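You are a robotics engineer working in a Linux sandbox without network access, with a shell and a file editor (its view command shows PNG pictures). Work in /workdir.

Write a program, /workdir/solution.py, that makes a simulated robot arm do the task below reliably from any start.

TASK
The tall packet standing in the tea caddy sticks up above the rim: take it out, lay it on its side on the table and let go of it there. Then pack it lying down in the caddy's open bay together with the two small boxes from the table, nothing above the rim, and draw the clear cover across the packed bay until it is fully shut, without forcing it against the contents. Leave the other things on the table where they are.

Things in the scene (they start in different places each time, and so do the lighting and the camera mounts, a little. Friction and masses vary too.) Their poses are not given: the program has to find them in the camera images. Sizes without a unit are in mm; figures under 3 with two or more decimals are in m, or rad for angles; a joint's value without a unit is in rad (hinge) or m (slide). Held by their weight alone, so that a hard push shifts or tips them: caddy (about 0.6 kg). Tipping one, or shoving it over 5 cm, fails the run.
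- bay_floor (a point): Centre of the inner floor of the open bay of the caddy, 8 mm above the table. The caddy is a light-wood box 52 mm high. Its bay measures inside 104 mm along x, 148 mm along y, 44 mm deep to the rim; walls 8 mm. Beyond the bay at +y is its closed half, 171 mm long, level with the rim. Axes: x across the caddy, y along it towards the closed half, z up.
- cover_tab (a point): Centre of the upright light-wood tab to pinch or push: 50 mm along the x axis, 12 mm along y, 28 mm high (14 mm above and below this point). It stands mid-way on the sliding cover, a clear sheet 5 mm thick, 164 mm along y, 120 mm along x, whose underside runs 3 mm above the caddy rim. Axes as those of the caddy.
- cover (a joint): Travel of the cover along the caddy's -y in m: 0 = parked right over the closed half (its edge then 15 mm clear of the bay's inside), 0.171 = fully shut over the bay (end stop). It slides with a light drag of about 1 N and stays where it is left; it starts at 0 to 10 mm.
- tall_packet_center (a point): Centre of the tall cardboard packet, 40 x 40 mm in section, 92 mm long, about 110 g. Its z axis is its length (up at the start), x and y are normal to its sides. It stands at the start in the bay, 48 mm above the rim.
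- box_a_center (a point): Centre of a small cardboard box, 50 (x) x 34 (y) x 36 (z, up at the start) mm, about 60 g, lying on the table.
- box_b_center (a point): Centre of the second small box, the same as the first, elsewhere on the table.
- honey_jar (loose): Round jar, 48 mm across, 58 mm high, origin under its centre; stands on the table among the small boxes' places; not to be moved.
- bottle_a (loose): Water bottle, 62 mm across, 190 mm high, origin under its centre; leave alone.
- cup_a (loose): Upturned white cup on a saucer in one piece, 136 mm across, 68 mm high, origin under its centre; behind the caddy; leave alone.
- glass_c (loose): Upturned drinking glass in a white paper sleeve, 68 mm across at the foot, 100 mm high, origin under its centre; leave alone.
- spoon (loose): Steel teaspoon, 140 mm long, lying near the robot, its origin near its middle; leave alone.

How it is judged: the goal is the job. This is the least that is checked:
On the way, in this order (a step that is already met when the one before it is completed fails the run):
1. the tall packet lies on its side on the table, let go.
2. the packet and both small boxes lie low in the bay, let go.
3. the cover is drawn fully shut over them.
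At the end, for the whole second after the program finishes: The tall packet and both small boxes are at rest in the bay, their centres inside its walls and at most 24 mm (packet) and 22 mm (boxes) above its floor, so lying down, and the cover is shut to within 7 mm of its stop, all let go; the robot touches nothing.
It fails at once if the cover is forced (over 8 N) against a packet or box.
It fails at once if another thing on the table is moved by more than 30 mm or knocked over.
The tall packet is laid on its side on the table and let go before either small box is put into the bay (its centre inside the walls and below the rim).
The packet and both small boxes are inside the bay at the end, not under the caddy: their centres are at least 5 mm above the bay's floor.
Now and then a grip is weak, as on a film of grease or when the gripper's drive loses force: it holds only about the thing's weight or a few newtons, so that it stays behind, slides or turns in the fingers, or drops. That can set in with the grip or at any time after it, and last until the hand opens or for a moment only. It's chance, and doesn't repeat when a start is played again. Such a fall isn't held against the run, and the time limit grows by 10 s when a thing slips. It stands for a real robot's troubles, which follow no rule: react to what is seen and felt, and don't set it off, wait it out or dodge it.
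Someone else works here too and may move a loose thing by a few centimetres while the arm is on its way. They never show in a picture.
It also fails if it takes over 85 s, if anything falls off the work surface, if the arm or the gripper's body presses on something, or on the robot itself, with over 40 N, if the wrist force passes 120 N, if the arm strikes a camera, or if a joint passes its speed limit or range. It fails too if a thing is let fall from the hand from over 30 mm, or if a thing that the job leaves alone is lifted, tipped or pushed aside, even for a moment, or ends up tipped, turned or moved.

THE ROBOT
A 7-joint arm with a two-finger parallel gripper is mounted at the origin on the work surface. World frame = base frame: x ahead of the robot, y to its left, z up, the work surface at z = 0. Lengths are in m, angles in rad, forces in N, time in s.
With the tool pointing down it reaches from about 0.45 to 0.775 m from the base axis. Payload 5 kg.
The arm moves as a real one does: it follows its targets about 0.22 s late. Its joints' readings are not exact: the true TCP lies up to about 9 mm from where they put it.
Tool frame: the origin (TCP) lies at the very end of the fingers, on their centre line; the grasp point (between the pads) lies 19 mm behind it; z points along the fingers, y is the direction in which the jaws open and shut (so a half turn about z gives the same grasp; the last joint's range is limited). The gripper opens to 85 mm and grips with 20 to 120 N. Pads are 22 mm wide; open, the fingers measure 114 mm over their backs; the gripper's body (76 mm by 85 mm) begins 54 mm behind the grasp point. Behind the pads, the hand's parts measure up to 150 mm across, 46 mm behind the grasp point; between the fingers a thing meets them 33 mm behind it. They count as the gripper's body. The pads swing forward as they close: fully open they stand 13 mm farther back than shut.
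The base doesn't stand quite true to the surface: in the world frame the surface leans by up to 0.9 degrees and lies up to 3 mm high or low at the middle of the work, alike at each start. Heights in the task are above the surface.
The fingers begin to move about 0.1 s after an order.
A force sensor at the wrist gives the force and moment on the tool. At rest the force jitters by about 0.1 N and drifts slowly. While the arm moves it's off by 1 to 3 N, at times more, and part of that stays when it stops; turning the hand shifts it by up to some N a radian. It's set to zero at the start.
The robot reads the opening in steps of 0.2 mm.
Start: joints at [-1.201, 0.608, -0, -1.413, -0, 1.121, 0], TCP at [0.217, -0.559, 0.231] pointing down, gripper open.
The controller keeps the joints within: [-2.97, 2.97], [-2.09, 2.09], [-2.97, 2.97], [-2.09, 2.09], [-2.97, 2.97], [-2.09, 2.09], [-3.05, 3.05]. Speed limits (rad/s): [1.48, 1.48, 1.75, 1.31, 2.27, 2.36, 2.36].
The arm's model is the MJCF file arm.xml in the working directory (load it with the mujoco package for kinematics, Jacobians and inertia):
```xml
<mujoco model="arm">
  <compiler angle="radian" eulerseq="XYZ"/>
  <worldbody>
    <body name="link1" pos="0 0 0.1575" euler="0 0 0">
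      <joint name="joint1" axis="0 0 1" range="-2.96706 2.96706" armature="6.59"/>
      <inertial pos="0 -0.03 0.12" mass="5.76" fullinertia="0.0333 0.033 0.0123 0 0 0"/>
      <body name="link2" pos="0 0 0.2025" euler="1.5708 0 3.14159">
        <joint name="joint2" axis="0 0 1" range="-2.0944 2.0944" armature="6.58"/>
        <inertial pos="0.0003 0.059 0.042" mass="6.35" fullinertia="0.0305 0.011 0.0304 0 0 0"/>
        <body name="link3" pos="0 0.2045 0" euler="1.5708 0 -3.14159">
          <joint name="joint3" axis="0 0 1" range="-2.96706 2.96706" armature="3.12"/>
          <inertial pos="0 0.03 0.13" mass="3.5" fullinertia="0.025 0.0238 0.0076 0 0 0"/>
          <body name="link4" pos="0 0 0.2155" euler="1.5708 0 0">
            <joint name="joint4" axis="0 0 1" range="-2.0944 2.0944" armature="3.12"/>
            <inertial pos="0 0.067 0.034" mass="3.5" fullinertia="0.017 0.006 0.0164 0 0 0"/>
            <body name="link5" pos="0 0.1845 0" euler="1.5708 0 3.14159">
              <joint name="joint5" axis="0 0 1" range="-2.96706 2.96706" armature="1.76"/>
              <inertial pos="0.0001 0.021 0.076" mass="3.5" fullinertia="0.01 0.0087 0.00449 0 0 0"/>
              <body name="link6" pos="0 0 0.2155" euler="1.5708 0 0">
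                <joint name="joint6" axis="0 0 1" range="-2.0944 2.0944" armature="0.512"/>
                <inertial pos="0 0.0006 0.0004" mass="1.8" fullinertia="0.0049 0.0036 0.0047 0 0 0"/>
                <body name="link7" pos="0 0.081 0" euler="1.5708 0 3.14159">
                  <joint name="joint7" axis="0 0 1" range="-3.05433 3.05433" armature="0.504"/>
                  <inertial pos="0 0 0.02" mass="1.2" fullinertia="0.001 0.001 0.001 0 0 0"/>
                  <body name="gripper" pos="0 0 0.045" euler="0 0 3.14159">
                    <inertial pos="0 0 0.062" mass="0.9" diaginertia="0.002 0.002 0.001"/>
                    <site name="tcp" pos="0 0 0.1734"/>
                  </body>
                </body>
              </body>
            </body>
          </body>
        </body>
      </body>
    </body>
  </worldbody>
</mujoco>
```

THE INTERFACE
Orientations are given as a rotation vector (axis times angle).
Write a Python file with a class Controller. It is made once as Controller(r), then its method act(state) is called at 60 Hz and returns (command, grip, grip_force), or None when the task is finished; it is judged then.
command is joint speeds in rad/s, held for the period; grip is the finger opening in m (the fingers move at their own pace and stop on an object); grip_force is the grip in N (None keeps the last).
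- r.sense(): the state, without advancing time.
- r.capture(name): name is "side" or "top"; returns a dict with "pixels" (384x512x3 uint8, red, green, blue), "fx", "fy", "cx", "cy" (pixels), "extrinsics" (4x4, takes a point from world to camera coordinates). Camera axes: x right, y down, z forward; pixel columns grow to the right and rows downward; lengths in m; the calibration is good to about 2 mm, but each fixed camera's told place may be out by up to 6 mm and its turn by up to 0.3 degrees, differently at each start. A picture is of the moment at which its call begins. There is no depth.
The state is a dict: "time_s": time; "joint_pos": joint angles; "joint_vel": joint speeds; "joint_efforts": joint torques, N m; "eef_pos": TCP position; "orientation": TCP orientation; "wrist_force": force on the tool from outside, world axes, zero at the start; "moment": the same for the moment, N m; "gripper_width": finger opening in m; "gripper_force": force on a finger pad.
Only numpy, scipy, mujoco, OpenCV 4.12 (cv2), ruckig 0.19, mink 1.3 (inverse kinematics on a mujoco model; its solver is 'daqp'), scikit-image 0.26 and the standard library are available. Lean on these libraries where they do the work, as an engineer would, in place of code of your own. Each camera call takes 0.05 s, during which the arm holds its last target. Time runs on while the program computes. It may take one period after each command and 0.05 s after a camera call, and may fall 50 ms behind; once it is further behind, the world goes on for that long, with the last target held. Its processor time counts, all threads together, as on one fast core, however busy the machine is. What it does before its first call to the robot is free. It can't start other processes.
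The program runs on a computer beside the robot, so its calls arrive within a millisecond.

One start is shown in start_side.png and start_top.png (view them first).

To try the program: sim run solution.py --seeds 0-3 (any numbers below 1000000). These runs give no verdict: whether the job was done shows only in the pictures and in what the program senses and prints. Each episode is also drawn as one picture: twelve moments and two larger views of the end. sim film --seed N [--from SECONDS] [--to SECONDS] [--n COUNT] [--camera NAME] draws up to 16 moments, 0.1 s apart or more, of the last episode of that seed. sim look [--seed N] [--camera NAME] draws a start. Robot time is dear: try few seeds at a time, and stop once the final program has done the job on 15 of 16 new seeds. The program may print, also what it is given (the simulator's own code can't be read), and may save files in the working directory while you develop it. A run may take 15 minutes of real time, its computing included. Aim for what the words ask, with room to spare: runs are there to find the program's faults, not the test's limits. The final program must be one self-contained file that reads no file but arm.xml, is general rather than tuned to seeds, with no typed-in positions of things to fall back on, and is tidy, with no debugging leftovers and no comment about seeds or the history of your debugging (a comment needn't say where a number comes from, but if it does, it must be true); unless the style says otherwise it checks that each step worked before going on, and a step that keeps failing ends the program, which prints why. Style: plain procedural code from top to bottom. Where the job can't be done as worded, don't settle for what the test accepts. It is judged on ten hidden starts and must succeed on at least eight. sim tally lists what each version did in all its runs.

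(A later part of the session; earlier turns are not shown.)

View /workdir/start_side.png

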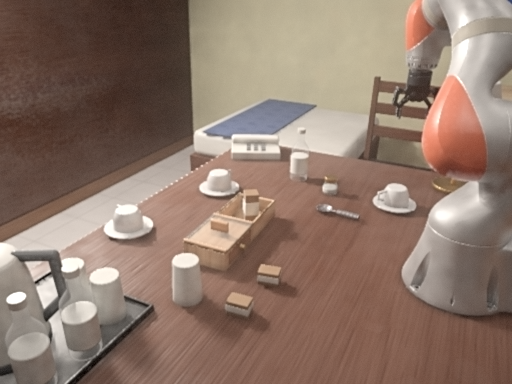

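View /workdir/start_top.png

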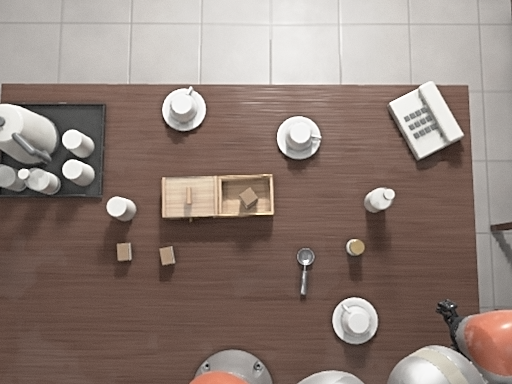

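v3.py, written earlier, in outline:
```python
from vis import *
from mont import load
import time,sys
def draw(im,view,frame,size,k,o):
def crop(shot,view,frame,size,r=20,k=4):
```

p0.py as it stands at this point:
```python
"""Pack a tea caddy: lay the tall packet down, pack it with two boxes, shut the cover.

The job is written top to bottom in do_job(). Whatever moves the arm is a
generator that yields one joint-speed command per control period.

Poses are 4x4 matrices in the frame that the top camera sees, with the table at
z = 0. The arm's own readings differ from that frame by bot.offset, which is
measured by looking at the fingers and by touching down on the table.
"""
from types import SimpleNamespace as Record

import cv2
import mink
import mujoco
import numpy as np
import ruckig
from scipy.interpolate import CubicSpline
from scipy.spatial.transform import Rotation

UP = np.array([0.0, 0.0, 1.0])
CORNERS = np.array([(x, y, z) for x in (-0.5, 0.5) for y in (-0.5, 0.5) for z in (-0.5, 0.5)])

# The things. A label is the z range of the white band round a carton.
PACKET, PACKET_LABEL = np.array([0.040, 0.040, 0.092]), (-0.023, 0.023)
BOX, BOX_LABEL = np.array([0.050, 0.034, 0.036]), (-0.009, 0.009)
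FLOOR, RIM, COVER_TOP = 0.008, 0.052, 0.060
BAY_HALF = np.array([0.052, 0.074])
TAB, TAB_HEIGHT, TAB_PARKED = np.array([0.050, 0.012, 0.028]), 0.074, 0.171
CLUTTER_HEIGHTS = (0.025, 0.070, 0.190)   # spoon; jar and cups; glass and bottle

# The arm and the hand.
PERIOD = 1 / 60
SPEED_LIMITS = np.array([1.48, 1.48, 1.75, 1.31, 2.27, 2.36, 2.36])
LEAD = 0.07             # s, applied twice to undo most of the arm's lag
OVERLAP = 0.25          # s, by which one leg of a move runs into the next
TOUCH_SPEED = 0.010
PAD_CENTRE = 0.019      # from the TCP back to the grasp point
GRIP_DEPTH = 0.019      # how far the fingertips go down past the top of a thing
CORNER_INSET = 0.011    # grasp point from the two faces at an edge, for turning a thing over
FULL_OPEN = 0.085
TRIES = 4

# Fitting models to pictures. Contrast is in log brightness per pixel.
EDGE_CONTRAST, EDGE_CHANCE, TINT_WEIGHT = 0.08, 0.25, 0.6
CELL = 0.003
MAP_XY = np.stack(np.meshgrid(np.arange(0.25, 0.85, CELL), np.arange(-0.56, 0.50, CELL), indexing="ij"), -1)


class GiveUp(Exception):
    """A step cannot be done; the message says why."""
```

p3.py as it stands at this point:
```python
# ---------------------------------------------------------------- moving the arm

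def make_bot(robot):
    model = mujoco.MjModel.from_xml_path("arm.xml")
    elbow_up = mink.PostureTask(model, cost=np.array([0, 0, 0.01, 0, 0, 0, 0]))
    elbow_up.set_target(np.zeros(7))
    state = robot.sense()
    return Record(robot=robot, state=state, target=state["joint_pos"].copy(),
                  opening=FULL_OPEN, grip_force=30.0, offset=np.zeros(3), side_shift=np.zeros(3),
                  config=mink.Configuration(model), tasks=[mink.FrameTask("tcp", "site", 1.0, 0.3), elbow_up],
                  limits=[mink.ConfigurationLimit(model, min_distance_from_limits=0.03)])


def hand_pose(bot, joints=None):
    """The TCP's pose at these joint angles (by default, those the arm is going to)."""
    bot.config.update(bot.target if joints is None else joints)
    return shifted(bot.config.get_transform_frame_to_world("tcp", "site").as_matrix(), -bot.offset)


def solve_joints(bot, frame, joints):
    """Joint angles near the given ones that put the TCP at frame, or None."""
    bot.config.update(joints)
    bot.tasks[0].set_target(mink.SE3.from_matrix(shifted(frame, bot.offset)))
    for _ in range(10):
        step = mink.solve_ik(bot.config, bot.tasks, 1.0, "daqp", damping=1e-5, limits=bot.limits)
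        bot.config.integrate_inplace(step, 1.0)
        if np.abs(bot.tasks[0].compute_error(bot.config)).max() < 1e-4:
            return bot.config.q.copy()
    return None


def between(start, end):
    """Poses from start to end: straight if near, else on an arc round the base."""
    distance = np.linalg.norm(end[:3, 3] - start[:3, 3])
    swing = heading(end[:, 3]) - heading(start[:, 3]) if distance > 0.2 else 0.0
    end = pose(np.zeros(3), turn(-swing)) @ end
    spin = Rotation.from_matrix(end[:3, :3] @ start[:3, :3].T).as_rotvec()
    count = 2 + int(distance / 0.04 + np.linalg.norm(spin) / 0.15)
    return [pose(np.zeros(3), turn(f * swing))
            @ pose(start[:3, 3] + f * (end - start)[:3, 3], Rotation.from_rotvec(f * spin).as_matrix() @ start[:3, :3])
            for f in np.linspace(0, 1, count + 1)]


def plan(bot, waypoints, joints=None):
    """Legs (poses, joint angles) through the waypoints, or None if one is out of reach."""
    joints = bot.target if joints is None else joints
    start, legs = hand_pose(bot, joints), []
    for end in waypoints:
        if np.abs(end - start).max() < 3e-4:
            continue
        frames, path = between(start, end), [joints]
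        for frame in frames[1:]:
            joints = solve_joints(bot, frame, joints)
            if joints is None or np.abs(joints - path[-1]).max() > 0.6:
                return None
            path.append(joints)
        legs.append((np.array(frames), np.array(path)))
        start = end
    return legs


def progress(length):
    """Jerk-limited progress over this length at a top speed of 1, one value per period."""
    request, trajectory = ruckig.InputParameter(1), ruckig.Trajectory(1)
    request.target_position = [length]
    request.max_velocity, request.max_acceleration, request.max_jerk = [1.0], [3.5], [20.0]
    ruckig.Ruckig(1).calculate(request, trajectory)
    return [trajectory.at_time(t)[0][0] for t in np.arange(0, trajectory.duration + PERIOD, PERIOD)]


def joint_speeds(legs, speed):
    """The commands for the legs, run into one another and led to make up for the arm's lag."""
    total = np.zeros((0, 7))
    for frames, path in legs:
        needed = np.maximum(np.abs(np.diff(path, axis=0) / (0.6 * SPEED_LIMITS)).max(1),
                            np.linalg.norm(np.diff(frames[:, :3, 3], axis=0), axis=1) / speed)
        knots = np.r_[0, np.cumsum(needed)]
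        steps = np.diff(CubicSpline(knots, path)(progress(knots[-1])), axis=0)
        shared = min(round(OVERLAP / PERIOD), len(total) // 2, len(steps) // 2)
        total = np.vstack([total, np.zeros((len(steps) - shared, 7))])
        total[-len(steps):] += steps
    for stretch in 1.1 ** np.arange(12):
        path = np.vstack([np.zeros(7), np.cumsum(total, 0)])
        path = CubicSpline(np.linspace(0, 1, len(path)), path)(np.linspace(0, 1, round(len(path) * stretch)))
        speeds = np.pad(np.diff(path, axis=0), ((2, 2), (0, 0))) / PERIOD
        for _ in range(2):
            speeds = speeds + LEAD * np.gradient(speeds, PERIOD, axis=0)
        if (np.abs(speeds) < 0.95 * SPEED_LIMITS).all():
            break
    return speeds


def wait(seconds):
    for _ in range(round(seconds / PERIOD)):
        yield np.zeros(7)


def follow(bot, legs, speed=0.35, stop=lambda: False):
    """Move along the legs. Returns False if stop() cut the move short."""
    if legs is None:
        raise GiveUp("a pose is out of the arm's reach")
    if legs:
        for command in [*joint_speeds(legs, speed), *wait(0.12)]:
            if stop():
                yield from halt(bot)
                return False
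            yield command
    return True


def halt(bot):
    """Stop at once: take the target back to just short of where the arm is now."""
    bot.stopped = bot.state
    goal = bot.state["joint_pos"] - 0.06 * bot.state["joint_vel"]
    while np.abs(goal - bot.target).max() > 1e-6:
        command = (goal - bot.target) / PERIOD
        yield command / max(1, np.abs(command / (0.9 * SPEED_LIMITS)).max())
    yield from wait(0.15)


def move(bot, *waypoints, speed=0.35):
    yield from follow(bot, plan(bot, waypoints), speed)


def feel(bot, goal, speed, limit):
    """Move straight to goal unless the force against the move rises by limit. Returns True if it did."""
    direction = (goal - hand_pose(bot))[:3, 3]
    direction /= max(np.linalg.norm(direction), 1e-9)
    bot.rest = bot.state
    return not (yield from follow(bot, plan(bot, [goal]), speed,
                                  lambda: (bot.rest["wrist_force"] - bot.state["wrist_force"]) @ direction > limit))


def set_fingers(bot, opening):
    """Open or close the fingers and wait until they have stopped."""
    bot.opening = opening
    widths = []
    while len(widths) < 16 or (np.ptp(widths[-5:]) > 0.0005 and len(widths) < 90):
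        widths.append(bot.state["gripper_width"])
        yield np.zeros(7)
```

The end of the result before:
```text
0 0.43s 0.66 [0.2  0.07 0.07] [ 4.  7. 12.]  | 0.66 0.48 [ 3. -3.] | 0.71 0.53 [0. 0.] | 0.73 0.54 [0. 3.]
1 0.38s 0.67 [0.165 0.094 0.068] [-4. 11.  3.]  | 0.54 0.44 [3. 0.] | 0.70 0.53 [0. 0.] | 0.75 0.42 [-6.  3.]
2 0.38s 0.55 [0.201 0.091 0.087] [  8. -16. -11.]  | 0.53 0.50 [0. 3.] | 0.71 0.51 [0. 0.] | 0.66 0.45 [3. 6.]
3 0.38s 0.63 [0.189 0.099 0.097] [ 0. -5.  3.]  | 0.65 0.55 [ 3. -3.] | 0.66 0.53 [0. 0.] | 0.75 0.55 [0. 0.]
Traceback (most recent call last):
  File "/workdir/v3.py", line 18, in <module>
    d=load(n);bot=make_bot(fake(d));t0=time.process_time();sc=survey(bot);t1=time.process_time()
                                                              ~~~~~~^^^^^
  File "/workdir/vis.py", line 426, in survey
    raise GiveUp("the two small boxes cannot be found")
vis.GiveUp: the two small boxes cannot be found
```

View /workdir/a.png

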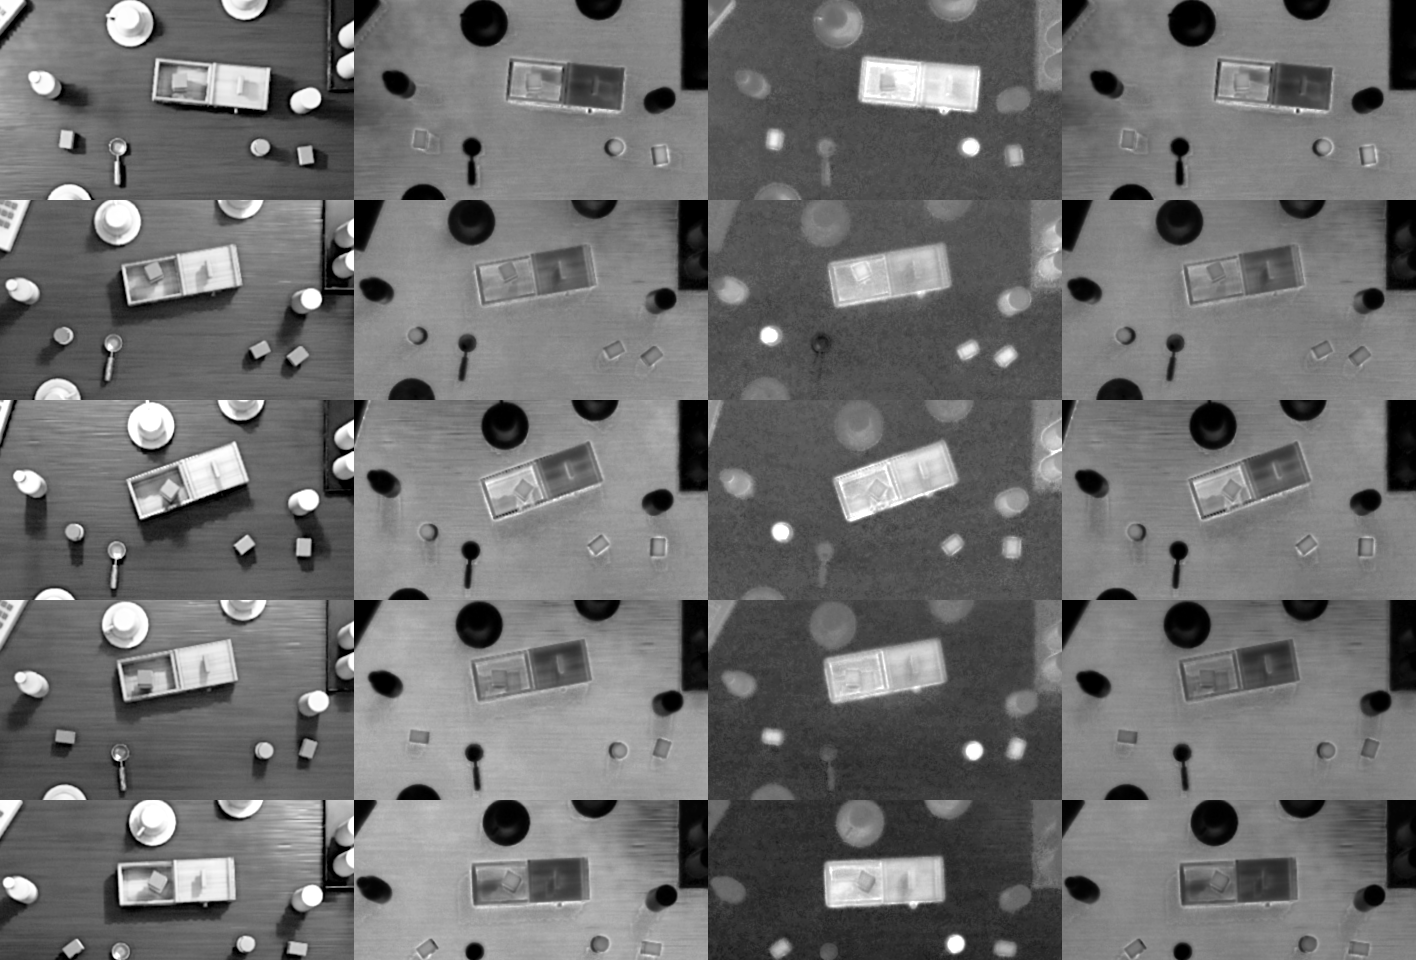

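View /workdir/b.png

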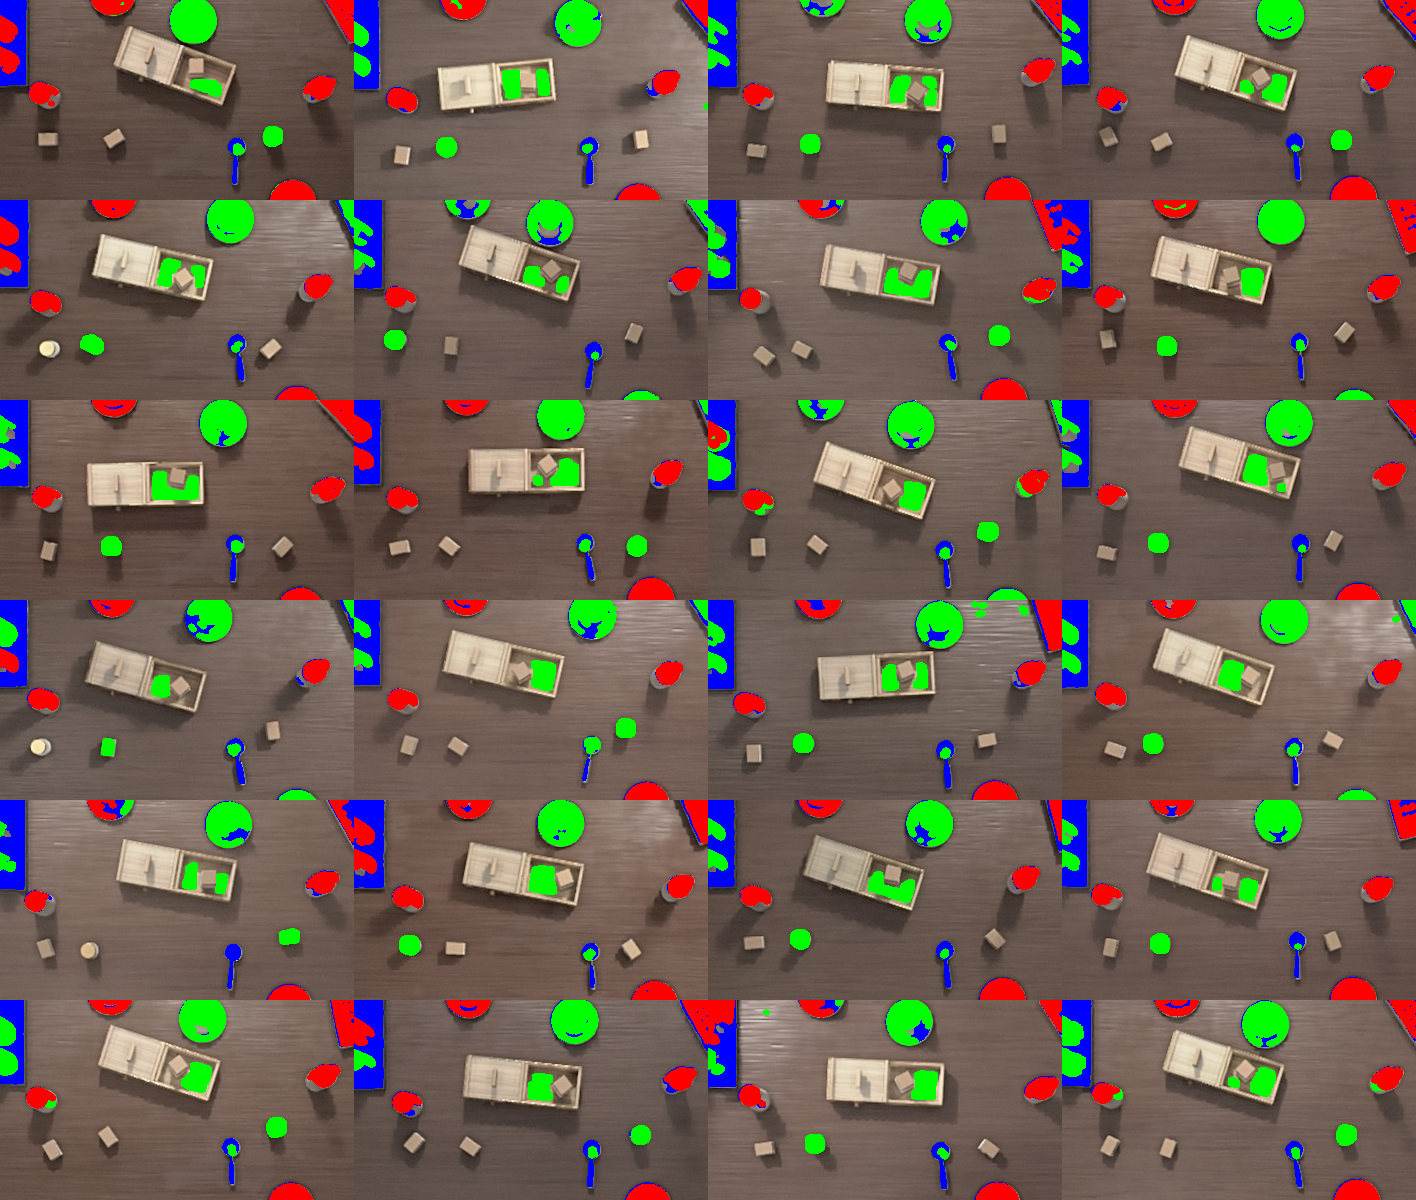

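```bash
cd /workdir; sed -i 's/(wood > 0.04) \& (red > 0.09)/(wood > 0.04) \& (red + yellow > 0.2)/' p2.py; cat p0.py p1.py p2.py p3.py > vis.py; python v3.py && python -c "
import cv2,numpy as np;a=cv2.imread('a.png')[:640];b=cv2.imread('b.png');cv2.imwrite('a.png',np.vstack([cv2.resize(a,(b.shape[1],472)),b]))"
```

```text
0 0.38s 0.66 [0.199 0.07  0.07 ] [ 4.  7. 12.]  | 0.66 0.48 [ 3. -3.] | 0.71 0.53 [0. 0.] | 0.73 0.54 [0. 3.]
1 0.38s 0.67 [0.164 0.094 0.068] [-4. 11.  3.]  | 0.54 0.44 [3. 0.] | 0.70 0.53 [0. 0.] | 0.75 0.42 [-6.  3.]
2 0.37s 0.55 [0.197 0.091 0.088] [  8. -16. -11.]  | 0.53 0.50 [0. 3.] | 0.71 0.51 [0. 0.] | 0.66 0.45 [3. 6.]
3 0.37s 0.63 [0.189 0.1   0.098] [ 0. -5.  3.]  | 0.65 0.55 [ 3. -3.] | 0.66 0.53 [0. 0.] | 0.75 0.55 [0. 0.]
4 0.38s 0.61 [0.225 0.109 0.103] [-2.  1.  4.]  | 0.64 0.52 [0. 3.] | 0.79 0.49 [0. 0.] | 0.79 0.44 [0. 0.]
5 0.38s 0.67 [0.202 0.092 0.088] [-7.  0.  8.]  | 0.63 0.47 [3. 0.] | 0.72 0.38 [ 3. -3.] | 0.68 0.47 [-3.  0.]
6 0.39s 0.56 [0.185 0.098 0.093 0.069] [  4. -19.  -9.]  | 0.54 0.53 [ 0. -3.] | 0.68 0.58 [0. 0.] | 0.74 0.57 [0. 0.]
7 0.38s 0.65 [0.219 0.12  0.119] [-3. -9. -0.]  | 0.58 0.48 [ 0. -3.] | 0.70 0.57 [ 0. -3.] | 0.75 0.48 [-3.  0.]
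8 0.40s 0.56 [0.212 0.102 0.098] [ 6.  1. -4.]  | 0.63 0.45 [0. 6.] | 0.77 0.47 [0. 0.] | 0.74 0.39 [0. 6.]
9 0.37s 0.65 [0.216 0.103 0.1  ] [ 5. -3. 11.]  | 0.68 0.50 [0. 6.] | 0.74 0.48 [0. 0.] | 0.78 0.47 [0. 0.]
10 0.39s 0.66 [0.19  0.078 0.075] [-16.   0.  -0.]  | 0.68 0.45 [-3.  3.] | 0.68 0.37 [0. 0.] | 0.78 0.41 [-3.  0.]
11 0.39s 0.63 [0.207 0.089 0.088] [-2.  1. 10.]  | 0.59 0.23 [0. 0.] | 0.67 0.43 [0. 0.] | 0.69 0.47 [0. 3.]
12 0.38s 0.57 [0.201 0.069 0.067] [-1. -7. -2.]  | 0.67 0.44 [-3.  3.] | 0.72 0.52 [0. 0.] | 0.70 0.58 [0. 0.]
13 0.38s 0.62 [0.203 0.091 0.09 ] [8. 2. 3.]  | 0.53 0.54 [0. 0.] | 0.63 0.41 [0. 0.] | 0.73 0.46 [0. 0.]
14 0.37s 0.67 [0.187 0.075 0.071] [-7.  6.  4.]  | 0.66 0.53 [ 0. -3.] | 0.70 0.57 [0. 0.] | 0.75 0.55 [-3.  0.]
15 0.38s 0.65 [0.208 0.09  0.089] [0. 4. 6.]  | 0.60 0.56 [0. 0.] | 0.69 0.50 [0. 0.] | 0.74 0.41 [-3.  3.]
16 0.43s 0.62 [0.18  0.095 0.095] [ -3.  -3. -11.]  | 0.52 0.57 [-3.  6.] | 0.67 0.58 [0. 0.] | 0.67 0.53 [0. 3.]
17 0.44s 0.67 [0.224 0.113 0.113] [-7. -6. -2.]  | 0.72 0.50 [ 3. -9.] | 0.79 0.49 [3. 0.] | 0.77 0.50 [0. 0.]
18 0.39s 0.62 [0.199 0.078 0.077] [-4.  9. 14.]  | 0.70 0.48 [ 6. -6.] | 0.70 0.50 [0. 0.] | 0.72 0.40 [-3.  0.]
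19 0.38s 0.65 [0.198 0.112 0.108] [-5.  5. -0.]  | 0.59 0.56 [0. 0.] | 0.68 0.51 [-3.  0.] | 0.72 0.55 [-3.  3.]
20 0.38s 0.63 [0.194 0.074 0.072] [13.  6.  7.]  | 0.66 0.58 [0. 3.] | 0.67 0.61 [0. 0.] | 0.75 0.59 [0. 0.]
21 0.38s 0.66 [0.151 0.088 0.087] [-9.  1.  4.]  | 0.66 0.54 [ 3. -3.] | 0.75 0.50 [0. 0.] | 0.78 0.56 [0. 0.]
22 0.38s 0.63 [0.222 0.085 0.078] [-1.  5.  4.]  | 0.56 0.57 [0. 0.] | 0.68 0.51 [0. 0.] | 0.70 0.46 [-3.  6.]
23 0.41s 0.64 [0.203 0.084 0.08 ] [-1.  3.  7.]  | 0.68 0.49 [3. 0.] | 0.71 0.46 [-3.  3.] | 0.76 0.51 [0. 0.]
```

```bash
cd /workdir; cat > p2b.py <<'E'
def locate(scene, thing, views):
    """Update the thing's pose: near where it should be, failing that wherever it may have got to."""
    views = [with_blocks(view, blocks_except(scene, thing)) for view in views]
    near = [pose(thing.pose[:3, 3], turn(yaw) @ thing.pose[:3, :3]) for yaw in span(0.14, 0.07)]
    frame = fit(views, thing, search(views, thing.shape, near, flat_grid(0.015, 0.003))[0][1])
    if quality(views[:1], thing.shape, frame) < 0.4:
        frames = [frame]
        for axis in range(3):
            for xy, _ in table_spots(views[0], scene.caddy):
                if np.linalg.norm(xy - scene.jar) > 0.02:
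                    frames.append(search(views[:1], thing.shape, resting(thing, axis, xy, 0), flat_grid(0.012, 0.003))[0][1])
            frames.append(search(views[:1], thing.shape, resting(thing, axis, scene.caddy[:2, 3], FLOOR), bay_grid(scene.caddy))[0][1])
        frame = fit(views, thing, search(views, thing.shape, frames, flat_grid(0.003, 0.003))[0][1])
    if quality(views[:1], thing.shape, frame) < 0.25:
        raise GiveUp(f"{thing.name} cannot be found")
    thing.pose = frame


def still_there(bot, scene, thing):
    """Does the side camera, which sees under the hand, show the thing where it was?"""
    side = with_blocks(take_view(bot, "side"), blocks_except(scene, thing))
    shifts = flat_grid(0.048, 0.003)
    scores = evidence(side, thing.shape, thing.pose, shifts)[0]
    best = shifted(thing.pose, shifts[scores.argmax()])
    return np.linalg.norm(shifts[scores.argmax()]) < 0.011 and quality([side], thing.shape, best) > 0.15


def sight_fingers(bot, top):
    """Correct bot.offset from where the top camera sees the black fingers of the tilted hand."""
    frame = hand_pose(bot, bot.state["joint_pos"])
    if frame[2, 0] < 0:
        frame = frame @ pose(np.zeros(3), turn(np.pi))
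    width, up = bot.state["gripper_width"], np.array([1.0, 0, 0])
    tip, edges = -swing_back(width), []
    for middle in (width / 2 + 0.005) * np.array([-1, 1]):
        left, right = middle - 0.005, middle + 0.005
        corners = [(0.011, left, tip - 0.025), (0.011, left, tip), (0.011, right, tip), (0.011, right, tip - 0.025)]
        edges += [(a, b, up, up) for a, b in zip(corners, corners[1:])]
    shape, clear = make_shape(edges, signed=True), Record(**{**vars(top), "depth": top.depth * 0 + 9})
    seen = frame
    for reach, step in ((0.026, 0.002), (0.002, 0.0004)):
        _, seen = search([clear], shape, [seen], flat_grid(reach, step))[0]
    if quality([clear], shape, seen) < 0.3:
        return False
    bot.offset = bot.offset + (frame - seen)[:3, 3]
    return True


E
cat > p4.py <<'E'
# ---------------------------------------------------------------- choosing grasps and places

def swing_back(opening):
    """How far behind the TCP the fingertips are at this opening."""
    return 0.013 * (opening / FULL_OPEN) ** 2.5


def hand_points(opening):
    """Points on the outside of the hand and wrist, in the tool frame."""
    half, back = opening / 2, swing_back(opening)
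    quarter = [(x, half + y, -back - z) for x in (0, 0.011) for y in (0, 0.0145) for z in (0, 0.018, 0.036)]
    quarter += [(0.014, half + 0.0325, -back - 0.048), (0.019, half + 0.025, -0.085), (0.019, 0.068, -0.11),
                (0.038, 0.043, -0.073), (0.038, 0, -0.073), (0.036, 0.036, -0.15),
                (0.06, 0.06, -0.27), (0.085, 0, -0.3), (0, 0.085, -0.3)]
    return np.unique(np.array(quarter) * grid((-1, 1), (-1, 1), [1])[:, None], axis=0).reshape(-1, 3)


def surface_points(size):
    """Points along the edges of a cuboid."""
    points = grid(*[np.linspace(-0.5, 0.5, 2 + int(length / 0.02)) for length in size])
    return points[(np.abs(points) > 0.49).sum(1) >= 2] * size


def clearance(scene, thing, frames, points):
    """For each frame, the least distance from its points to anything but the table and this thing."""
    world = (points @ frames[:, :3, :3].transpose(0, 2, 1) + frames[:, None, :3, 3]).astype(np.float32)
    cells = (world[..., 1::-1] - MAP_XY[0, 0, ::-1]) / CELL
    gaps = [np.hypot(sample(distance, cells), (world[..., 2] - top).clip(0))
            for distance, top in zip(scene.clutter, CLUTTER_HEIGHTS)]
    for frame, size in blocks_except(scene, thing):
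        beyond = np.abs(to_local(frame.astype(np.float32), world)) - (size / 2).astype(np.float32)
        x, y, z = np.moveaxis(beyond, -1, 0)
        gaps.append(np.sqrt(x.clip(0) ** 2 + y.clip(0) ** 2 + z.clip(0) ** 2) + np.maximum(np.maximum(x, y), z).clip(None, 0))
    return np.min(gaps, (0, 2))


def in_reach(frames):
    """Is the wrist neither too near the shoulder nor too far from it?"""
    wrist = frames[..., :3, 3] - 0.2994 * frames[..., :3, 2]
    return np.abs(np.linalg.norm(wrist - 0.36 * UP, axis=-1) - 0.612) < 0.186


def effort(start, ends):
    """Roughly the seconds needed to move from start to each end."""
    angles = Rotation.from_matrix(ends[..., :3, :3] @ start[:3, :3].T).magnitude()
    return np.linalg.norm(ends[..., :3, 3] - start[:3, 3], axis=-1) / 0.35 + angles / 1.4


def upright_axis(thing):
    return np.abs(thing.pose[2, :3]).argmax()


def on_end(thing):
    return upright_axis(thing) == thing.size.argmax()


def grasps(thing):
    """Ways to take the thing. Each has the TCP's pose in the thing's frame, and the thing's way up afterwards.

    A thing on end is taken by a top edge with the hand at 45 degrees, so that
    the hand is at 45 degrees the other way once the thing is on its side.
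    """
    axis = upright_axis(thing)
    up = np.eye(3)[axis] * np.sign(thing.pose[2, axis])
    for jaws in np.vstack([np.eye(3), -np.eye(3)]):
        width = np.abs(jaws) @ thing.size
        if jaws @ up != 0 or width > 0.07:
            continue
        along = np.cross(up, jaws)
        length = np.abs(along) @ thing.size
        for tilt in (-np.pi / 4, np.pi / 4) if on_end(thing) else (0, -0.35, 0.35):
            approach = np.sin(tilt) * along - np.cos(tilt) * up
            if on_end(thing):
                new_up = -np.sign(tilt) * along
                tcp = (up + new_up) * (thing.size / 2 - CORNER_INSET) + PAD_CENTRE * approach
            else:
                new_up, tcp = up, up * (thing.size / 2 - GRIP_DEPTH - swing_back(width))
            hand = pose(tcp, np.column_stack([np.cross(jaws, approach), jaws, approach]))
            new_jaws = np.array([jaws, np.cross(new_up, jaws), new_up])
            yield Record(hand=hand, width=width, level=new_jaws, tilt=abs(tilt),
                         opening=min(width + 0.036, FULL_OPEN), height=np.abs(new_up) @ thing.size)


def table_places(scene, thing, grasp):
    """Poses on free table from which the thing can be taken again from above, and a cost for each."""
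    spots = grid(np.arange(0.43, 0.53, 0.02), np.arange(-0.42, 0.5, 0.06))
    frames = np.array([pose(turn(azimuth) @ (radius, 0, grasp.height / 2), np.eye(3)) for radius, azimuth in spots])
    frames = frames[clearance(scene, thing, frames, np.zeros((1, 3))) > 0.04]
    frames = (frames[:, None] @ [pose(np.zeros(3), turn(yaw) @ grasp.level) for yaw in span(np.pi, np.pi / 9)[1:]]).reshape(-1, 4, 4)
    lying = Record(size=thing.size, pose=frames[0])
    again = max((g for g in grasps(lying) if g.tilt == 0), key=lambda g: g.width)
    points = np.vstack([surface_points(thing.size), to_world(again.hand, hand_points(again.width + 0.02)),
                        to_world(grasp.hand, hand_points(grasp.width + RELEASE))])
    gap = clearance(scene, thing, frames, points)
    return frames, np.where(gap > 0.006, 150 * (0.025 - gap).clip(0), np.inf)


def bay_places(scene, thing, grasp):
    """Poses on the bay's floor, and a cost for each: the packet across the middle, the boxes at the ends."""
    is_packet = thing is scene.packet
    spots = grid([0] if is_packet else span(0.024, 0.008), span(0.054, 0.002), [FLOOR + grasp.height / 2])
    spins = [pose(np.zeros(3), turn(yaw) @ grasp.level) for yaw in np.arange(4) * np.pi / 2]
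    spins = [spin for spin in spins if not is_packet or abs(spin[0, 2]) > 0.9]
    local = (np.array([pose(spot, np.eye(3)) for spot in spots])[:, None] @ spins).reshape(-1, 4, 4)
    local = local[(np.abs(local[:, :2, 3]) + np.abs(local[:, :2, :3]) @ thing.size / 2 < BAY_HALF).all(1)]
    frames = scene.caddy @ local
    points = np.vstack([surface_points(thing.size), to_world(grasp.hand, hand_points(grasp.width + RELEASE))])
    gap = clearance(scene, thing, frames, points)
    x, y = np.abs(local[:, :2, 3]).T
    cost = 600 * (0.010 - gap).clip(0) + 20 * x + (100 * y if is_packet else -20 * y)
    return frames, np.where(gap > 0.002, cost, np.inf)


def route(bot, scene, thing, start, end, points, joints=None):
    """Legs from start up, across and down to end, as low as keeps the points (tool frame) clear."""
    for level in np.arange(0.07, 0.26, 0.02):
        tops = [shifted(frame, UP * max(0, level - to_world(frame, points)[:, 2].min())) for frame in (start, end)]
        if clearance(scene, thing, np.array(between(*tops)), points).min() > 0.015:
            return plan(bot, [*tops, end], joints)
    return None


def hover_pose(thing, grasp):
    """Where the hand waits before it goes in: the side camera still sees the thing from there."""
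    frame = thing.pose @ grasp.hand
    return shifted(frame, -0.07 * frame[:3, 2])


def choose(bot, scene, thing, places):
    """The cheapest grasp and place that are clear and within reach, or None."""
    options = []
    for grasp in grasps(thing):
        frame, hover = thing.pose @ grasp.hand, hover_pose(thing, grasp)
        if frame[2, 2] > -0.55 or not in_reach(frame):
            continue
        for spare in (0.036, 0.026, 0.018, 0.010):
            grasp.opening = min(grasp.width + spare, FULL_OPEN)
            gap = clearance(scene, thing, np.array(between(hover, frame)), hand_points(grasp.opening)).min()
            if gap > min(spare / 2, 0.010):
                break
        if gap > 0.001:
            cost = effort(hand_pose(bot), hover) + 6 * grasp.tilt + 100 * (0.036 - spare) + 300 * max(0, 0.008 - gap)
            options.append((cost, grasp))
    best = None
    for cost, grasp in sorted(options, key=lambda option: option[0]):
        if best and cost + 1 > best[0]:
            break
        frame, hover = thing.pose @ grasp.hand, hover_pose(thing, grasp)
        legs = route(bot, scene, None, hand_pose(bot), hover, hand_points(grasp.opening))
        inward = legs is not None and plan(bot, [frame], legs[-1][1][-1] if legs else None)
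        if not inward:
            continue
        frames, costs = places(scene, thing, grasp)
        costs = np.where(in_reach(frames @ grasp.hand), cost + costs + effort(frame, frames @ grasp.hand), np.inf)
        for i in np.argsort(costs)[:4]:
            if costs[i] < (best[0] if best else np.inf):
                joints = inward[-1][1][-1]
                onward = route(bot, scene, thing, frame, frames[i] @ grasp.hand, load_points(thing, grasp), joints)
                if onward:
                    best = (costs[i], grasp, frames[i])
                    break
    return best and best[1:]


def load_points(thing, grasp):
    """Points on the hand and the thing it holds, in the tool frame."""
    return np.vstack([hand_points(grasp.width), to_local(grasp.hand, surface_points(thing.size))])


# ---------------------------------------------------------------- the steps

def travel(bot, scene, goal):
    """Take the empty hand to goal, over everything on the table."""
    yield from follow(bot, route(bot, scene, None, hand_pose(bot), goal, hand_points(bot.opening)))


def look(bot, scene, things, points=None, then=None):
    """Swing the arm aside if it hides these things (or points), and find them afresh; then is the next stop."""
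    if points is None:
        points = np.vstack([to_world(t.pose, CORNERS * (t.size + 0.02)) for t in things])
    if hidden(bot, bot.target, points):
        now = hand_pose(bot)
        azimuth = heading(now[:, 3])
        jaws = turn(heading(now[:, 1])) @ (1, 0, 0)
        station = pose(turn(azimuth) @ (0.46, 0, 0.15), np.column_stack([np.cross(jaws, -UP), jaws, -UP]))
        joints = plan(bot, [station])[-1][1][-1]
        onward = 0 if then is None else heading(then) - azimuth
        for swing in sorted(span(1.6, 0.05), key=lambda swing: 1.1 * abs(swing) + abs(swing - onward)):
            if abs(azimuth + swing) < 1.3 and not hidden(bot, joints + swing * np.eye(7)[0], points):
                yield from travel(bot, scene, pose(np.zeros(3), turn(swing)) @ station)
                break
    views = [take_view(bot, "top"), take_view(bot, "side")]
    for thing in things:
        locate(scene, thing, views)
    return views


def holding(bot, grasp):
    return abs(bot.state["gripper_width"] - grasp.width) < 0.006


def pick(bot, scene, thing, grasp):
    """Take hold of the thing. Returns what went wrong, if anything."""
    bot.opening = grasp.opening
    yield from travel(bot, scene, hover_pose(thing, grasp))
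    if not bot.sighted and on_end(thing):
        yield from wait(0.1)
        bot.sighted = sight_fingers(bot, take_view(bot, "top"))
        yield from move(bot, hover_pose(thing, grasp))
    if not still_there(bot, scene, thing):
        return "it has been moved"
    if (yield from feel(bot, thing.pose @ grasp.hand, 0.09, 8)):
        yield from move(bot, hover_pose(thing, grasp))
        return "the fingers met something"
    bot.grip_force = 45.0 if on_end(thing) else 30.0
    yield from set_fingers(bot, 0.0)
    if not holding(bot, grasp):
        yield from let_go(bot, grasp.opening)
        return "the fingers did not close on it"
    return None


def let_go(bot, opening):
    yield from set_fingers(bot, opening)
    frame = hand_pose(bot)
    yield from move(bot, shifted(frame, -0.06 * frame[:3, 2]))


def put(bot, scene, thing, grasp, place):
    """Carry the held thing to place, set it down by touch and let go. Returns what went wrong, if anything."""
    goal = place @ grasp.hand
    in_bay = over_bay(scene, place)
    above = shifted(goal, UP * (RIM - FLOOR + 0.018 if in_bay else 0.07 if on_end(thing) else 0.03))
    legs = route(bot, scene, thing, hand_pose(bot), above, load_points(thing, grasp))
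    if not (yield from follow(bot, legs, stop=lambda: not holding(bot, grasp))):
        return "it slipped out of the fingers"
    thing.pose = place
    doubt = 0.006 if bot.touched else 0.011
    for _ in range(TRIES):
        touched = yield from feel(bot, shifted(goal, UP * doubt), 0.055, 5)
        if not touched:
            touched = yield from feel(bot, shifted(goal, -UP * (doubt + 0.003)), TOUCH_SPEED, 2)
        short = (hand_pose(bot, bot.stopped["joint_pos"]) - goal)[2, 3] if touched else None
        if not (touched and in_bay and short > 0.022):
            break
        # Caught on the rim or on a neighbour: the moment tells on which side.
        moment = bot.stopped["moment"] - bot.rest["moment"]
        away = np.cross(moment, UP)
        step = 0.004 * away / np.linalg.norm(away)
        goal, above = shifted(goal, step), shifted(above, step)
        yield from move(bot, above)
    if touched and not bot.touched and abs(short) < doubt + 0.003:
        bot.offset, bot.touched = bot.offset + short * UP, True
    yield from let_go(bot, grasp.width + RELEASE)
    return None


def over_bay(scene, frame):
    return (np.abs(to_local(scene.caddy, frame[:3, 3])[:2]) < BAY_HALF).all()


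def lies_flat(thing, level):
    return not on_end(thing) and abs(thing.pose[2, 3] + height(thing) / 2 - level - thing.size[upright_axis(thing)]) < 0.003


def laid_on_table(scene, thing):
    return lies_flat(thing, 0)


def packed(scene, thing):
    return over_bay(scene, thing.pose) and lies_flat(thing, FLOOR)


def shift_until(bot, scene, thing, done, places, following):
    """Move the thing to one of the places until the cameras show that it is done."""
    trouble = None
    for _ in range(2 * TRIES):
        if done(scene, thing):
            return
        choice = not on_end(thing) and choose(bot, scene, thing, places) or choose(bot, scene, thing, table_places)
        if not choice:
            raise GiveUp(f"there is no clear way to move {thing.name}")
        trouble = (yield from pick(bot, scene, thing, choice[0])) or (yield from put(bot, scene, thing, *choice))
        if trouble:
            print(f"{thing.name}: {trouble}")
        also = [] if trouble else following
        yield from look(bot, scene, [thing] + also, then=(also or [thing])[0].pose[:3, 3])
    if not done(scene, thing):
        raise GiveUp(f"{thing.name} is still not in its place: {trouble or 'it does not lie as it should'}")


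def shut_cover(bot, scene):
    """Push the tab along with the closed fingers, the last stretch slowly and by touch."""
    def behind_tab(travel, z):
        frame = scene.caddy @ pose((0, TAB_PARKED - travel + TAB[1] / 2 + 0.011, z), np.diag([1, -1, -1]) @ turn(np.pi / 2))
        return min((frame, frame @ pose(np.zeros(3), turn(np.pi))), key=lambda f: effort(start, f))

    start = hand_pose(bot)
    bot.opening = 0.012
    yield from travel(bot, scene, behind_tab(-0.012, 0.11))
    yield from feel(bot, behind_tab(-0.012, TAB_HEIGHT - 0.002), 0.08, 8)
    blocked = yield from feel(bot, behind_tab(TAB_PARKED - 0.008, TAB_HEIGHT - 0.002), 0.07, 5)
    if not blocked:
        yield from feel(bot, behind_tab(TAB_PARKED + 0.006, TAB_HEIGHT - 0.002), TOUCH_SPEED, 1.5)
    back = shifted(hand_pose(bot), 0.006 * scene.caddy[:3, 1])
    yield from move(bot, back, shifted(back, 0.05 * UP))
    tab = scene.caddy @ pose((0, 0, TAB_HEIGHT), np.eye(3))
    views = yield from look(bot, scene, [], to_world(tab, CORNERS * 0.07))
    shifts = np.outer(np.arange(-0.01, 0.18, 0.001), scene.caddy[:3, 1])
    found = search(views, TAB_SHAPE, [tab], shifts)[0][1]
    print("cover gap", to_local(tab, found[:3, 3])[1], quality(views, TAB_SHAPE, found))


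def do_job(bot):
    try:
        scene = survey(bot)
        yield from shift_until(bot, scene, scene.packet, laid_on_table, table_places, [])
        first, second = scene.boxes
        yield from shift_until(bot, scene, scene.packet, packed, bay_places, [first])
        yield from shift_until(bot, scene, first, packed, bay_places, [second])
        yield from shift_until(bot, scene, second, packed, bay_places, [])
        yield from shut_cover(bot, scene)
        print("Done: the caddy is packed and its cover is shut.")
    except GiveUp as reason:
        print(f"Stopped: {reason}.")


class Controller:
    def __init__(self, r):
        cv2.setNumThreads(1)
        self.bot = make_bot(r)
        self.job = do_job(self.bot)

    def act(self, state):
        bot = self.bot
        bot.state = state
        command = next(self.job, None)
        if command is None:
            return None
        bot.target = bot.target + command * PERIOD
        return command, bot.opening, bot.grip_force
E
sed -i 's/^FULL_OPEN = 0.085/FULL_OPEN = 0.085\nRELEASE = 0.010         # how much wider than a thing the fingers open to let go/' p0.py
sed -i 's/side_shift=np.zeros(3),/side_shift=np.zeros(3),\n                  sighted=False, touched=False,/' p3.py
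cat > build.sh <<'E'
cat p0.py p1.py p2.py p2b.py p3.py p4.py > solution.py; cp solution.py vis.py
cat solution.py devtail.py > dev.py
E
cat > devtail.py <<'E'

# ======== development logging
import pickle as _pk, time as _tm, inspect as _ins, hashlib as _h
np.set_printoptions(precision=1,suppress=True,linewidth=200)
_L=Record(states=[],shots=[],ev=[],bot=None,scene=None,id=None,depth=0)
def _T(): return _L.bot.state['time_s'] if _L.bot else 0
def _P(*a): _L.ev.append((_T(),a)); print('%.1f'%_T(),*a)
def _save(): _pk.dump(dict(states=_L.states,shots=_L.shots,ev=_L.ev),open('/workdir/logs/%s.pkl'%_L.id,'wb'))
def _wrap(name,post):
    f=globals()[name]
    if _ins.isgeneratorfunction(f):
        def g(*a,**k):
            t=_T(); r=yield from f(*a,**k); post(a,r,_T()-t); return r
    else:
        def g(*a,**k):
            t=_tm.process_time(); r=f(*a,**k); post(a,r,_tm.process_time()-t); return r
    globals()[name]=g
def _d(t,sc):
    p=t.pose; loc=to_local(sc.caddy,p[:3,3]); la=t.size.argmax()
    return '%s w%s c%s up%d yaw%.0f h%.0f'%(t.name,(p[:3,3]*1e3).round(),loc[:2]*1e3,upright_axis(t),(np.degrees(heading(p[:,la if not on_end(t) else (la+1)%3])-heading(sc.caddy[:,0]))+90)%180-90,height(t)*1e3)
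def _sv(a,r,t): _L.scene=r; _P('survey',_L.id,(r.caddy[:2,3]*1e3).round(),round(np.degrees(heading(r.caddy[:,0]))),[_d(x,r) for x in r.things])
_wrap('survey',_sv)
_loc=locate
def locate(sc,t,views,*a,**k):
    old=t.pose; t0=_tm.process_time()
    try: return _loc(sc,t,views,*a,**k)
    finally:
        vs=[with_blocks(v,blocks_except(sc,t)) for v in views]
        _P(' locate',_d(t,sc),'d',(t.pose-old)[:2,3]*1e3,'q %.2f %.2f'%tuple(quality([v],t.shape,t.pose) for v in vs),'%.2fs'%(_tm.process_time()-t0),'shot',len(_L.shots)-2); _save()
_wrap('sight_fingers',lambda a,r,t:_P(' sight',r,a[0].offset*1e3))
_wrap('choose',lambda a,r,t:_P(' choose',a[3].__name__,r and 'tilt %.1f w %.0f open %.0f at %s'%(r[0].tilt,r[0].width*1e3,r[0].opening*1e3,(r[1][:3,3]*1e3).round()),'%.2fs'%t))
def _fe(a,r,t):
    b=a[0]
    if r: _P('  felt v=%.3f'%a[2],'left',(hand_pose(b,b.stopped['joint_pos'])-a[1])[:3,3]*1e3,'peak %.0f'%max(np.linalg.norm(s[0]['wrist_force']-b.rest['wrist_force']) for s in _L.states[-25:]),'M',(b.stopped['moment']-b.rest['moment'])*1e3,'%.1fs'%t)
    elif a[2]<.02: _P('  NO TOUCH')
_wrap('feel',_fe)
_wrap('pick',lambda a,r,t:_P(' pick',r,'w %.1f f %.0f'%(a[0].state['gripper_width']*1e3,a[0].state['gripper_force']),'%.1fs'%t))
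_C=Controller
class Controller(_C):
    def __init__(s,r):
        def cap(n):
            st=r.sense(); c=r.capture(n)
            if _L.id is None: _L.id=_h.md5(c['extrinsics'].tobytes()).hexdigest()[:5]
            sc=_L.scene
            _L.shots.append(dict(name=n,shot=c,state=st,offset=_L.bot.offset.copy(),opening=_L.bot.opening,shift=_L.bot.side_shift.copy(),poses=sc and [t.pose.copy() for t in sc.things],caddy=sc and sc.caddy.copy())); return c
        super().__init__(Record(sense=r.sense,capture=cap)); _L.bot=s.bot
    def act(s,st):
        _L.states.append((st,s.bot.target,s.bot.opening))
        try: o=super().act(st)
        except Exception: _save(); raise
        if o is None: _save()
        return o
E
mkdir -p logs; sh build.sh; cat > v5.py <<'E'
from v3 import *
for n in range(24):
    d=load(n);bot=make_bot(fake(d));sc=survey(bot);txt=''
    for t,pl in ((sc.packet,table_places),(sc.packet,bay_places),(sc.boxes[0],bay_places),(sc.boxes[1],bay_places)):
        t0=time.process_time();c=choose(bot,sc,t,pl)
        if not c: txt+=' | NONE';continue
        g,p=c;h=t.pose@g.hand
        legs=route(bot,sc,None,hand_pose(bot),hover_pose(t,g),hand_points(g.opening));T1=len(joint_speeds(legs,.35))/60;bot.target=legs[-1][1][-1]
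        bot.target=plan(bot,[h])[-1][1][-1]
        legs=route(bot,sc,t,h,shifted(p@g.hand,UP*.065),load_points(t,g));T2=len(joint_speeds(legs,.35))/60;bot.target=legs[-1][1][-1]
        txt+=' | %.2fs t%.1f o%.0f %s %.1f %.1f'%(time.process_time()-t0,g.tilt,g.opening*1e3,((p[:2,3] if pl is table_places else to_local(sc.caddy,p[:3,3])[:2])*1e3).round(),T1,T2)
        if pl is table_places: txt+=' az %.0f>%.0f'%(np.degrees(heading(h[:,2])),np.degrees(heading((p@g.hand)[:,2])))
        t.pose=p
    print(n,txt)
E
python v5.py
```

```text
0  | 0.16s t0.8 o76 [489. -29.] 2.3 2.6 az 86>-110 | 0.19s t0.0 o76 [0. 0.] 1.2 2.2 | 0.35s t0.0 o85 [-0. 48.] 2.9 3.0 | 0.10s t0.0 o85 [  0. -48.] 1.4 2.0
1  | 0.13s t0.8 o76 [447. -54.] 2.4 2.6 az 91>-90 | 0.19s t0.0 o76 [0. 0.] 1.4 2.1 | 0.29s t0.0 o85 [ 0. 48.] 2.1 2.6 | 0.27s t0.0 o85 [ -0. -48.] 1.8 2.0
2  | 0.12s t0.8 o76 [ 418. -102.] 2.1 2.6 az 57>-110 | 0.18s t0.0 o76 [0. 0.] 1.3 1.9 | 0.43s t0.0 o85 [ 0. 48.] 2.9 2.8 | 0.24s t0.0 o85 [ -0. -48.] 1.5 1.7
3  | 0.24s t0.8 o76 [430.   0.] 2.6 2.8 az -51>110 | 0.17s t0.0 o76 [0. 0.] 1.2 1.8 | 0.44s t0.0 o85 [ 0. 48.] 3.1 3.3 | 0.23s t0.0 o85 [ -0. -48.] 2.2 2.1
4  | 0.22s t0.8 o76 [467. -56.] 2.4 3.5 az 127>-70 | 0.17s t0.0 o76 [0. 0.] 1.6 1.6 | 0.31s t0.0 o85 [-0. 48.] 1.5 1.9 | 0.10s t0.0 o85 [  0. -48.] 1.6 1.9
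5  | 0.23s t0.8 o76 [427. -51.] 2.7 3.0 az -41>150 | 0.16s t0.0 o76 [0. 0.] 1.5 1.8 | 0.32s t0.0 o85 [ -0. -48.] 2.0 1.8 | 0.06s t0.0 o85 [ 0. 48.] 1.6 1.9
6  | 0.16s t0.8 o76 [462. -84.] 2.2 2.6 az 72>-90 | 0.18s t0.0 o76 [0. 0.] 1.4 2.0 | 0.36s t0.0 o85 [-0. 48.] 1.9 2.7 | 0.51s t0.0 o85 [  0. -48.] 1.9 2.2
7  | 0.14s t0.8 o76 [470.   0.] 2.5 2.7 az 99>-90 | 0.18s t0.0 o76 [0. 0.] 1.3 2.0 | 0.46s t0.0 o76 [ 0. 48.] 3.0 3.1 | 0.10s t0.0 o85 [ -0. -48.] 1.7 1.9
8  | 0.12s t0.8 o76 [447. -54.] 2.4 2.6 az 79>-90 | 0.20s t0.0 o76 [0. 0.] 1.4 2.0 | 0.34s t0.0 o85 [ 0. 48.] 2.1 2.5 | 0.27s t0.0 o85 [ -0. -48.] 1.7 1.9
9  | 0.15s t0.8 o76 [467. -56.] 2.6 2.8 az -49>110 | 0.20s t0.0 o76 [0. 0.] 1.2 1.9 | 0.35s t0.0 o85 [ 0. 48.] 3.2 3.1 | 0.18s t0.0 o85 [ -0. -48.] 1.9 2.5
10  | 0.21s t0.8 o76 [450.   0.] 2.4 3.4 az 132>-70 | 0.17s t0.0 o76 [0. 0.] 1.6 1.7 | 0.36s t0.0 o85 [ 0. 48.] 3.1 2.9 | 0.15s t0.0 o85 [ -0. -48.] 1.3 1.9
11  | 0.22s t0.8 o76 [ 476. -116.] 2.2 3.1 az 103>-90 | 0.18s t0.0 o76 [0. 0.] 1.4 1.9 | 0.33s t0.0 o85 [-0. 48.] 2.1 3.1 | 0.24s t0.0 o85 [  0. -48.] 1.5 1.7
12  | 0.19s t0.8 o76 [450.   0.] 2.4 3.5 az 136>-70 | 0.18s t0.0 o76 [0. 0.] 1.6 1.7 | 0.30s t0.0 o85 [ -0. -48.] 1.4 1.8 | 0.06s t0.0 o85 [ 0. 48.] 1.4 1.7
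13  | 0.22s t0.8 o76 [489. -29.] 2.6 3.4 az 129>-70 | 0.22s t0.0 o76 [0. 0.] 1.6 1.7 | 0.31s t0.0 o85 [ 0. 48.] 1.8 2.7 | 0.15s t0.0 o85 [ -0. -48.] 1.4 2.0
14  | 0.23s t0.8 o76 [ 468. -145.] 2.4 3.3 az 116>-90 | 0.19s t0.0 o76 [0. 0.] 1.5 2.2 | 0.27s t0.0 o85 [ 0. 48.] 2.9 3.0 | 0.15s t0.0 o85 [ -0. -48.] 1.5 1.8
15  | 0.16s t0.8 o76 [470.   0.] 2.3 2.5 az 61>-110 | 0.20s t0.0 o76 [0. 0.] 1.2 2.1 | 0.33s t0.0 o85 [ 0. 48.] 2.7 2.4 | 0.51s t0.0 o85 [ -0. -48.] 2.0 2.3
16  | 0.16s t0.8 o76 [ 457. -112.] 2.2 2.6 az 88>-110 | 0.25s t0.0 o76 [0. 0.] 1.2 2.2 | 0.36s t0.0 o85 [ 0. 48.] 3.2 3.0 | 0.16s t0.0 o85 [ -0. -48.] 1.5 1.7
17  | 0.14s t0.8 o76 [ 457. -112.] 2.2 3.2 az 111>-90 | 0.18s t0.0 o76 [0. 0.] 1.4 1.9 | 0.27s t0.0 o85 [ -0. -48.] 1.4 1.9 | 0.19s t0.0 o85 [ 0. 48.] 1.6 2.4
18  | 0.14s t0.8 o76 [449. -27.] 2.4 2.5 az 81>-110 | 0.21s t0.0 o76 [0. 0.] 1.2 2.1 | 0.34s t0.0 o85 [ 0. 48.] 2.7 2.9 | 0.22s t0.0 o85 [ -0. -48.] 1.8 2.1
19  | 0.13s t0.8 o76 [469.  28.] 2.5 2.5 az 77>-90 | 0.18s t0.0 o76 [0. 0.] 1.3 1.9 | 0.32s t0.0 o85 [-0. 48.] 2.8 2.1 | 0.11s t0.0 o85 [  0. -48.] 1.6 1.9
20  | 0.20s t0.8 o76 [449.  27.] 2.6 2.6 az -50>130 | 0.17s t0.0 o76 [0. 0.] 1.3 1.7 | 0.35s t0.0 o85 [-0. 48.] 2.8 2.5 | 0.44s t0.0 o85 [  0. -48.] 1.3 1.9
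21  | 0.19s t0.8 o76 [ 418. -102.] 2.1 2.7 az 47>-110 | 0.26s t0.0 o76 [0. 0.] 1.3 2.2 | 0.31s t0.0 o85 [-0. 48.] 2.2 2.5 | 0.47s t0.0 o85 [  0. -48.] 1.7 2.0
22  | 0.13s t0.8 o76 [443. -81.] 2.3 3.2 az 116>-90 | 0.19s t0.0 o76 [0. 0.] 1.4 2.1 | 0.32s t0.0 o85 [-0. 48.] 1.9 3.0 | 0.42s t0.0 o85 [  0. -48.] 1.6 2.0
23  | 0.20s t0.8 o76 [430.   0.] 2.8 3.0 az -37>150 | 0.16s t0.0 o76 [0. 0.] 1.4 1.7 | 0.34s t0.0 o85 [-0. 48.] 1.9 2.7 | 0.23s t0.0 o85 [  0. -48.] 1.4 2.0
```

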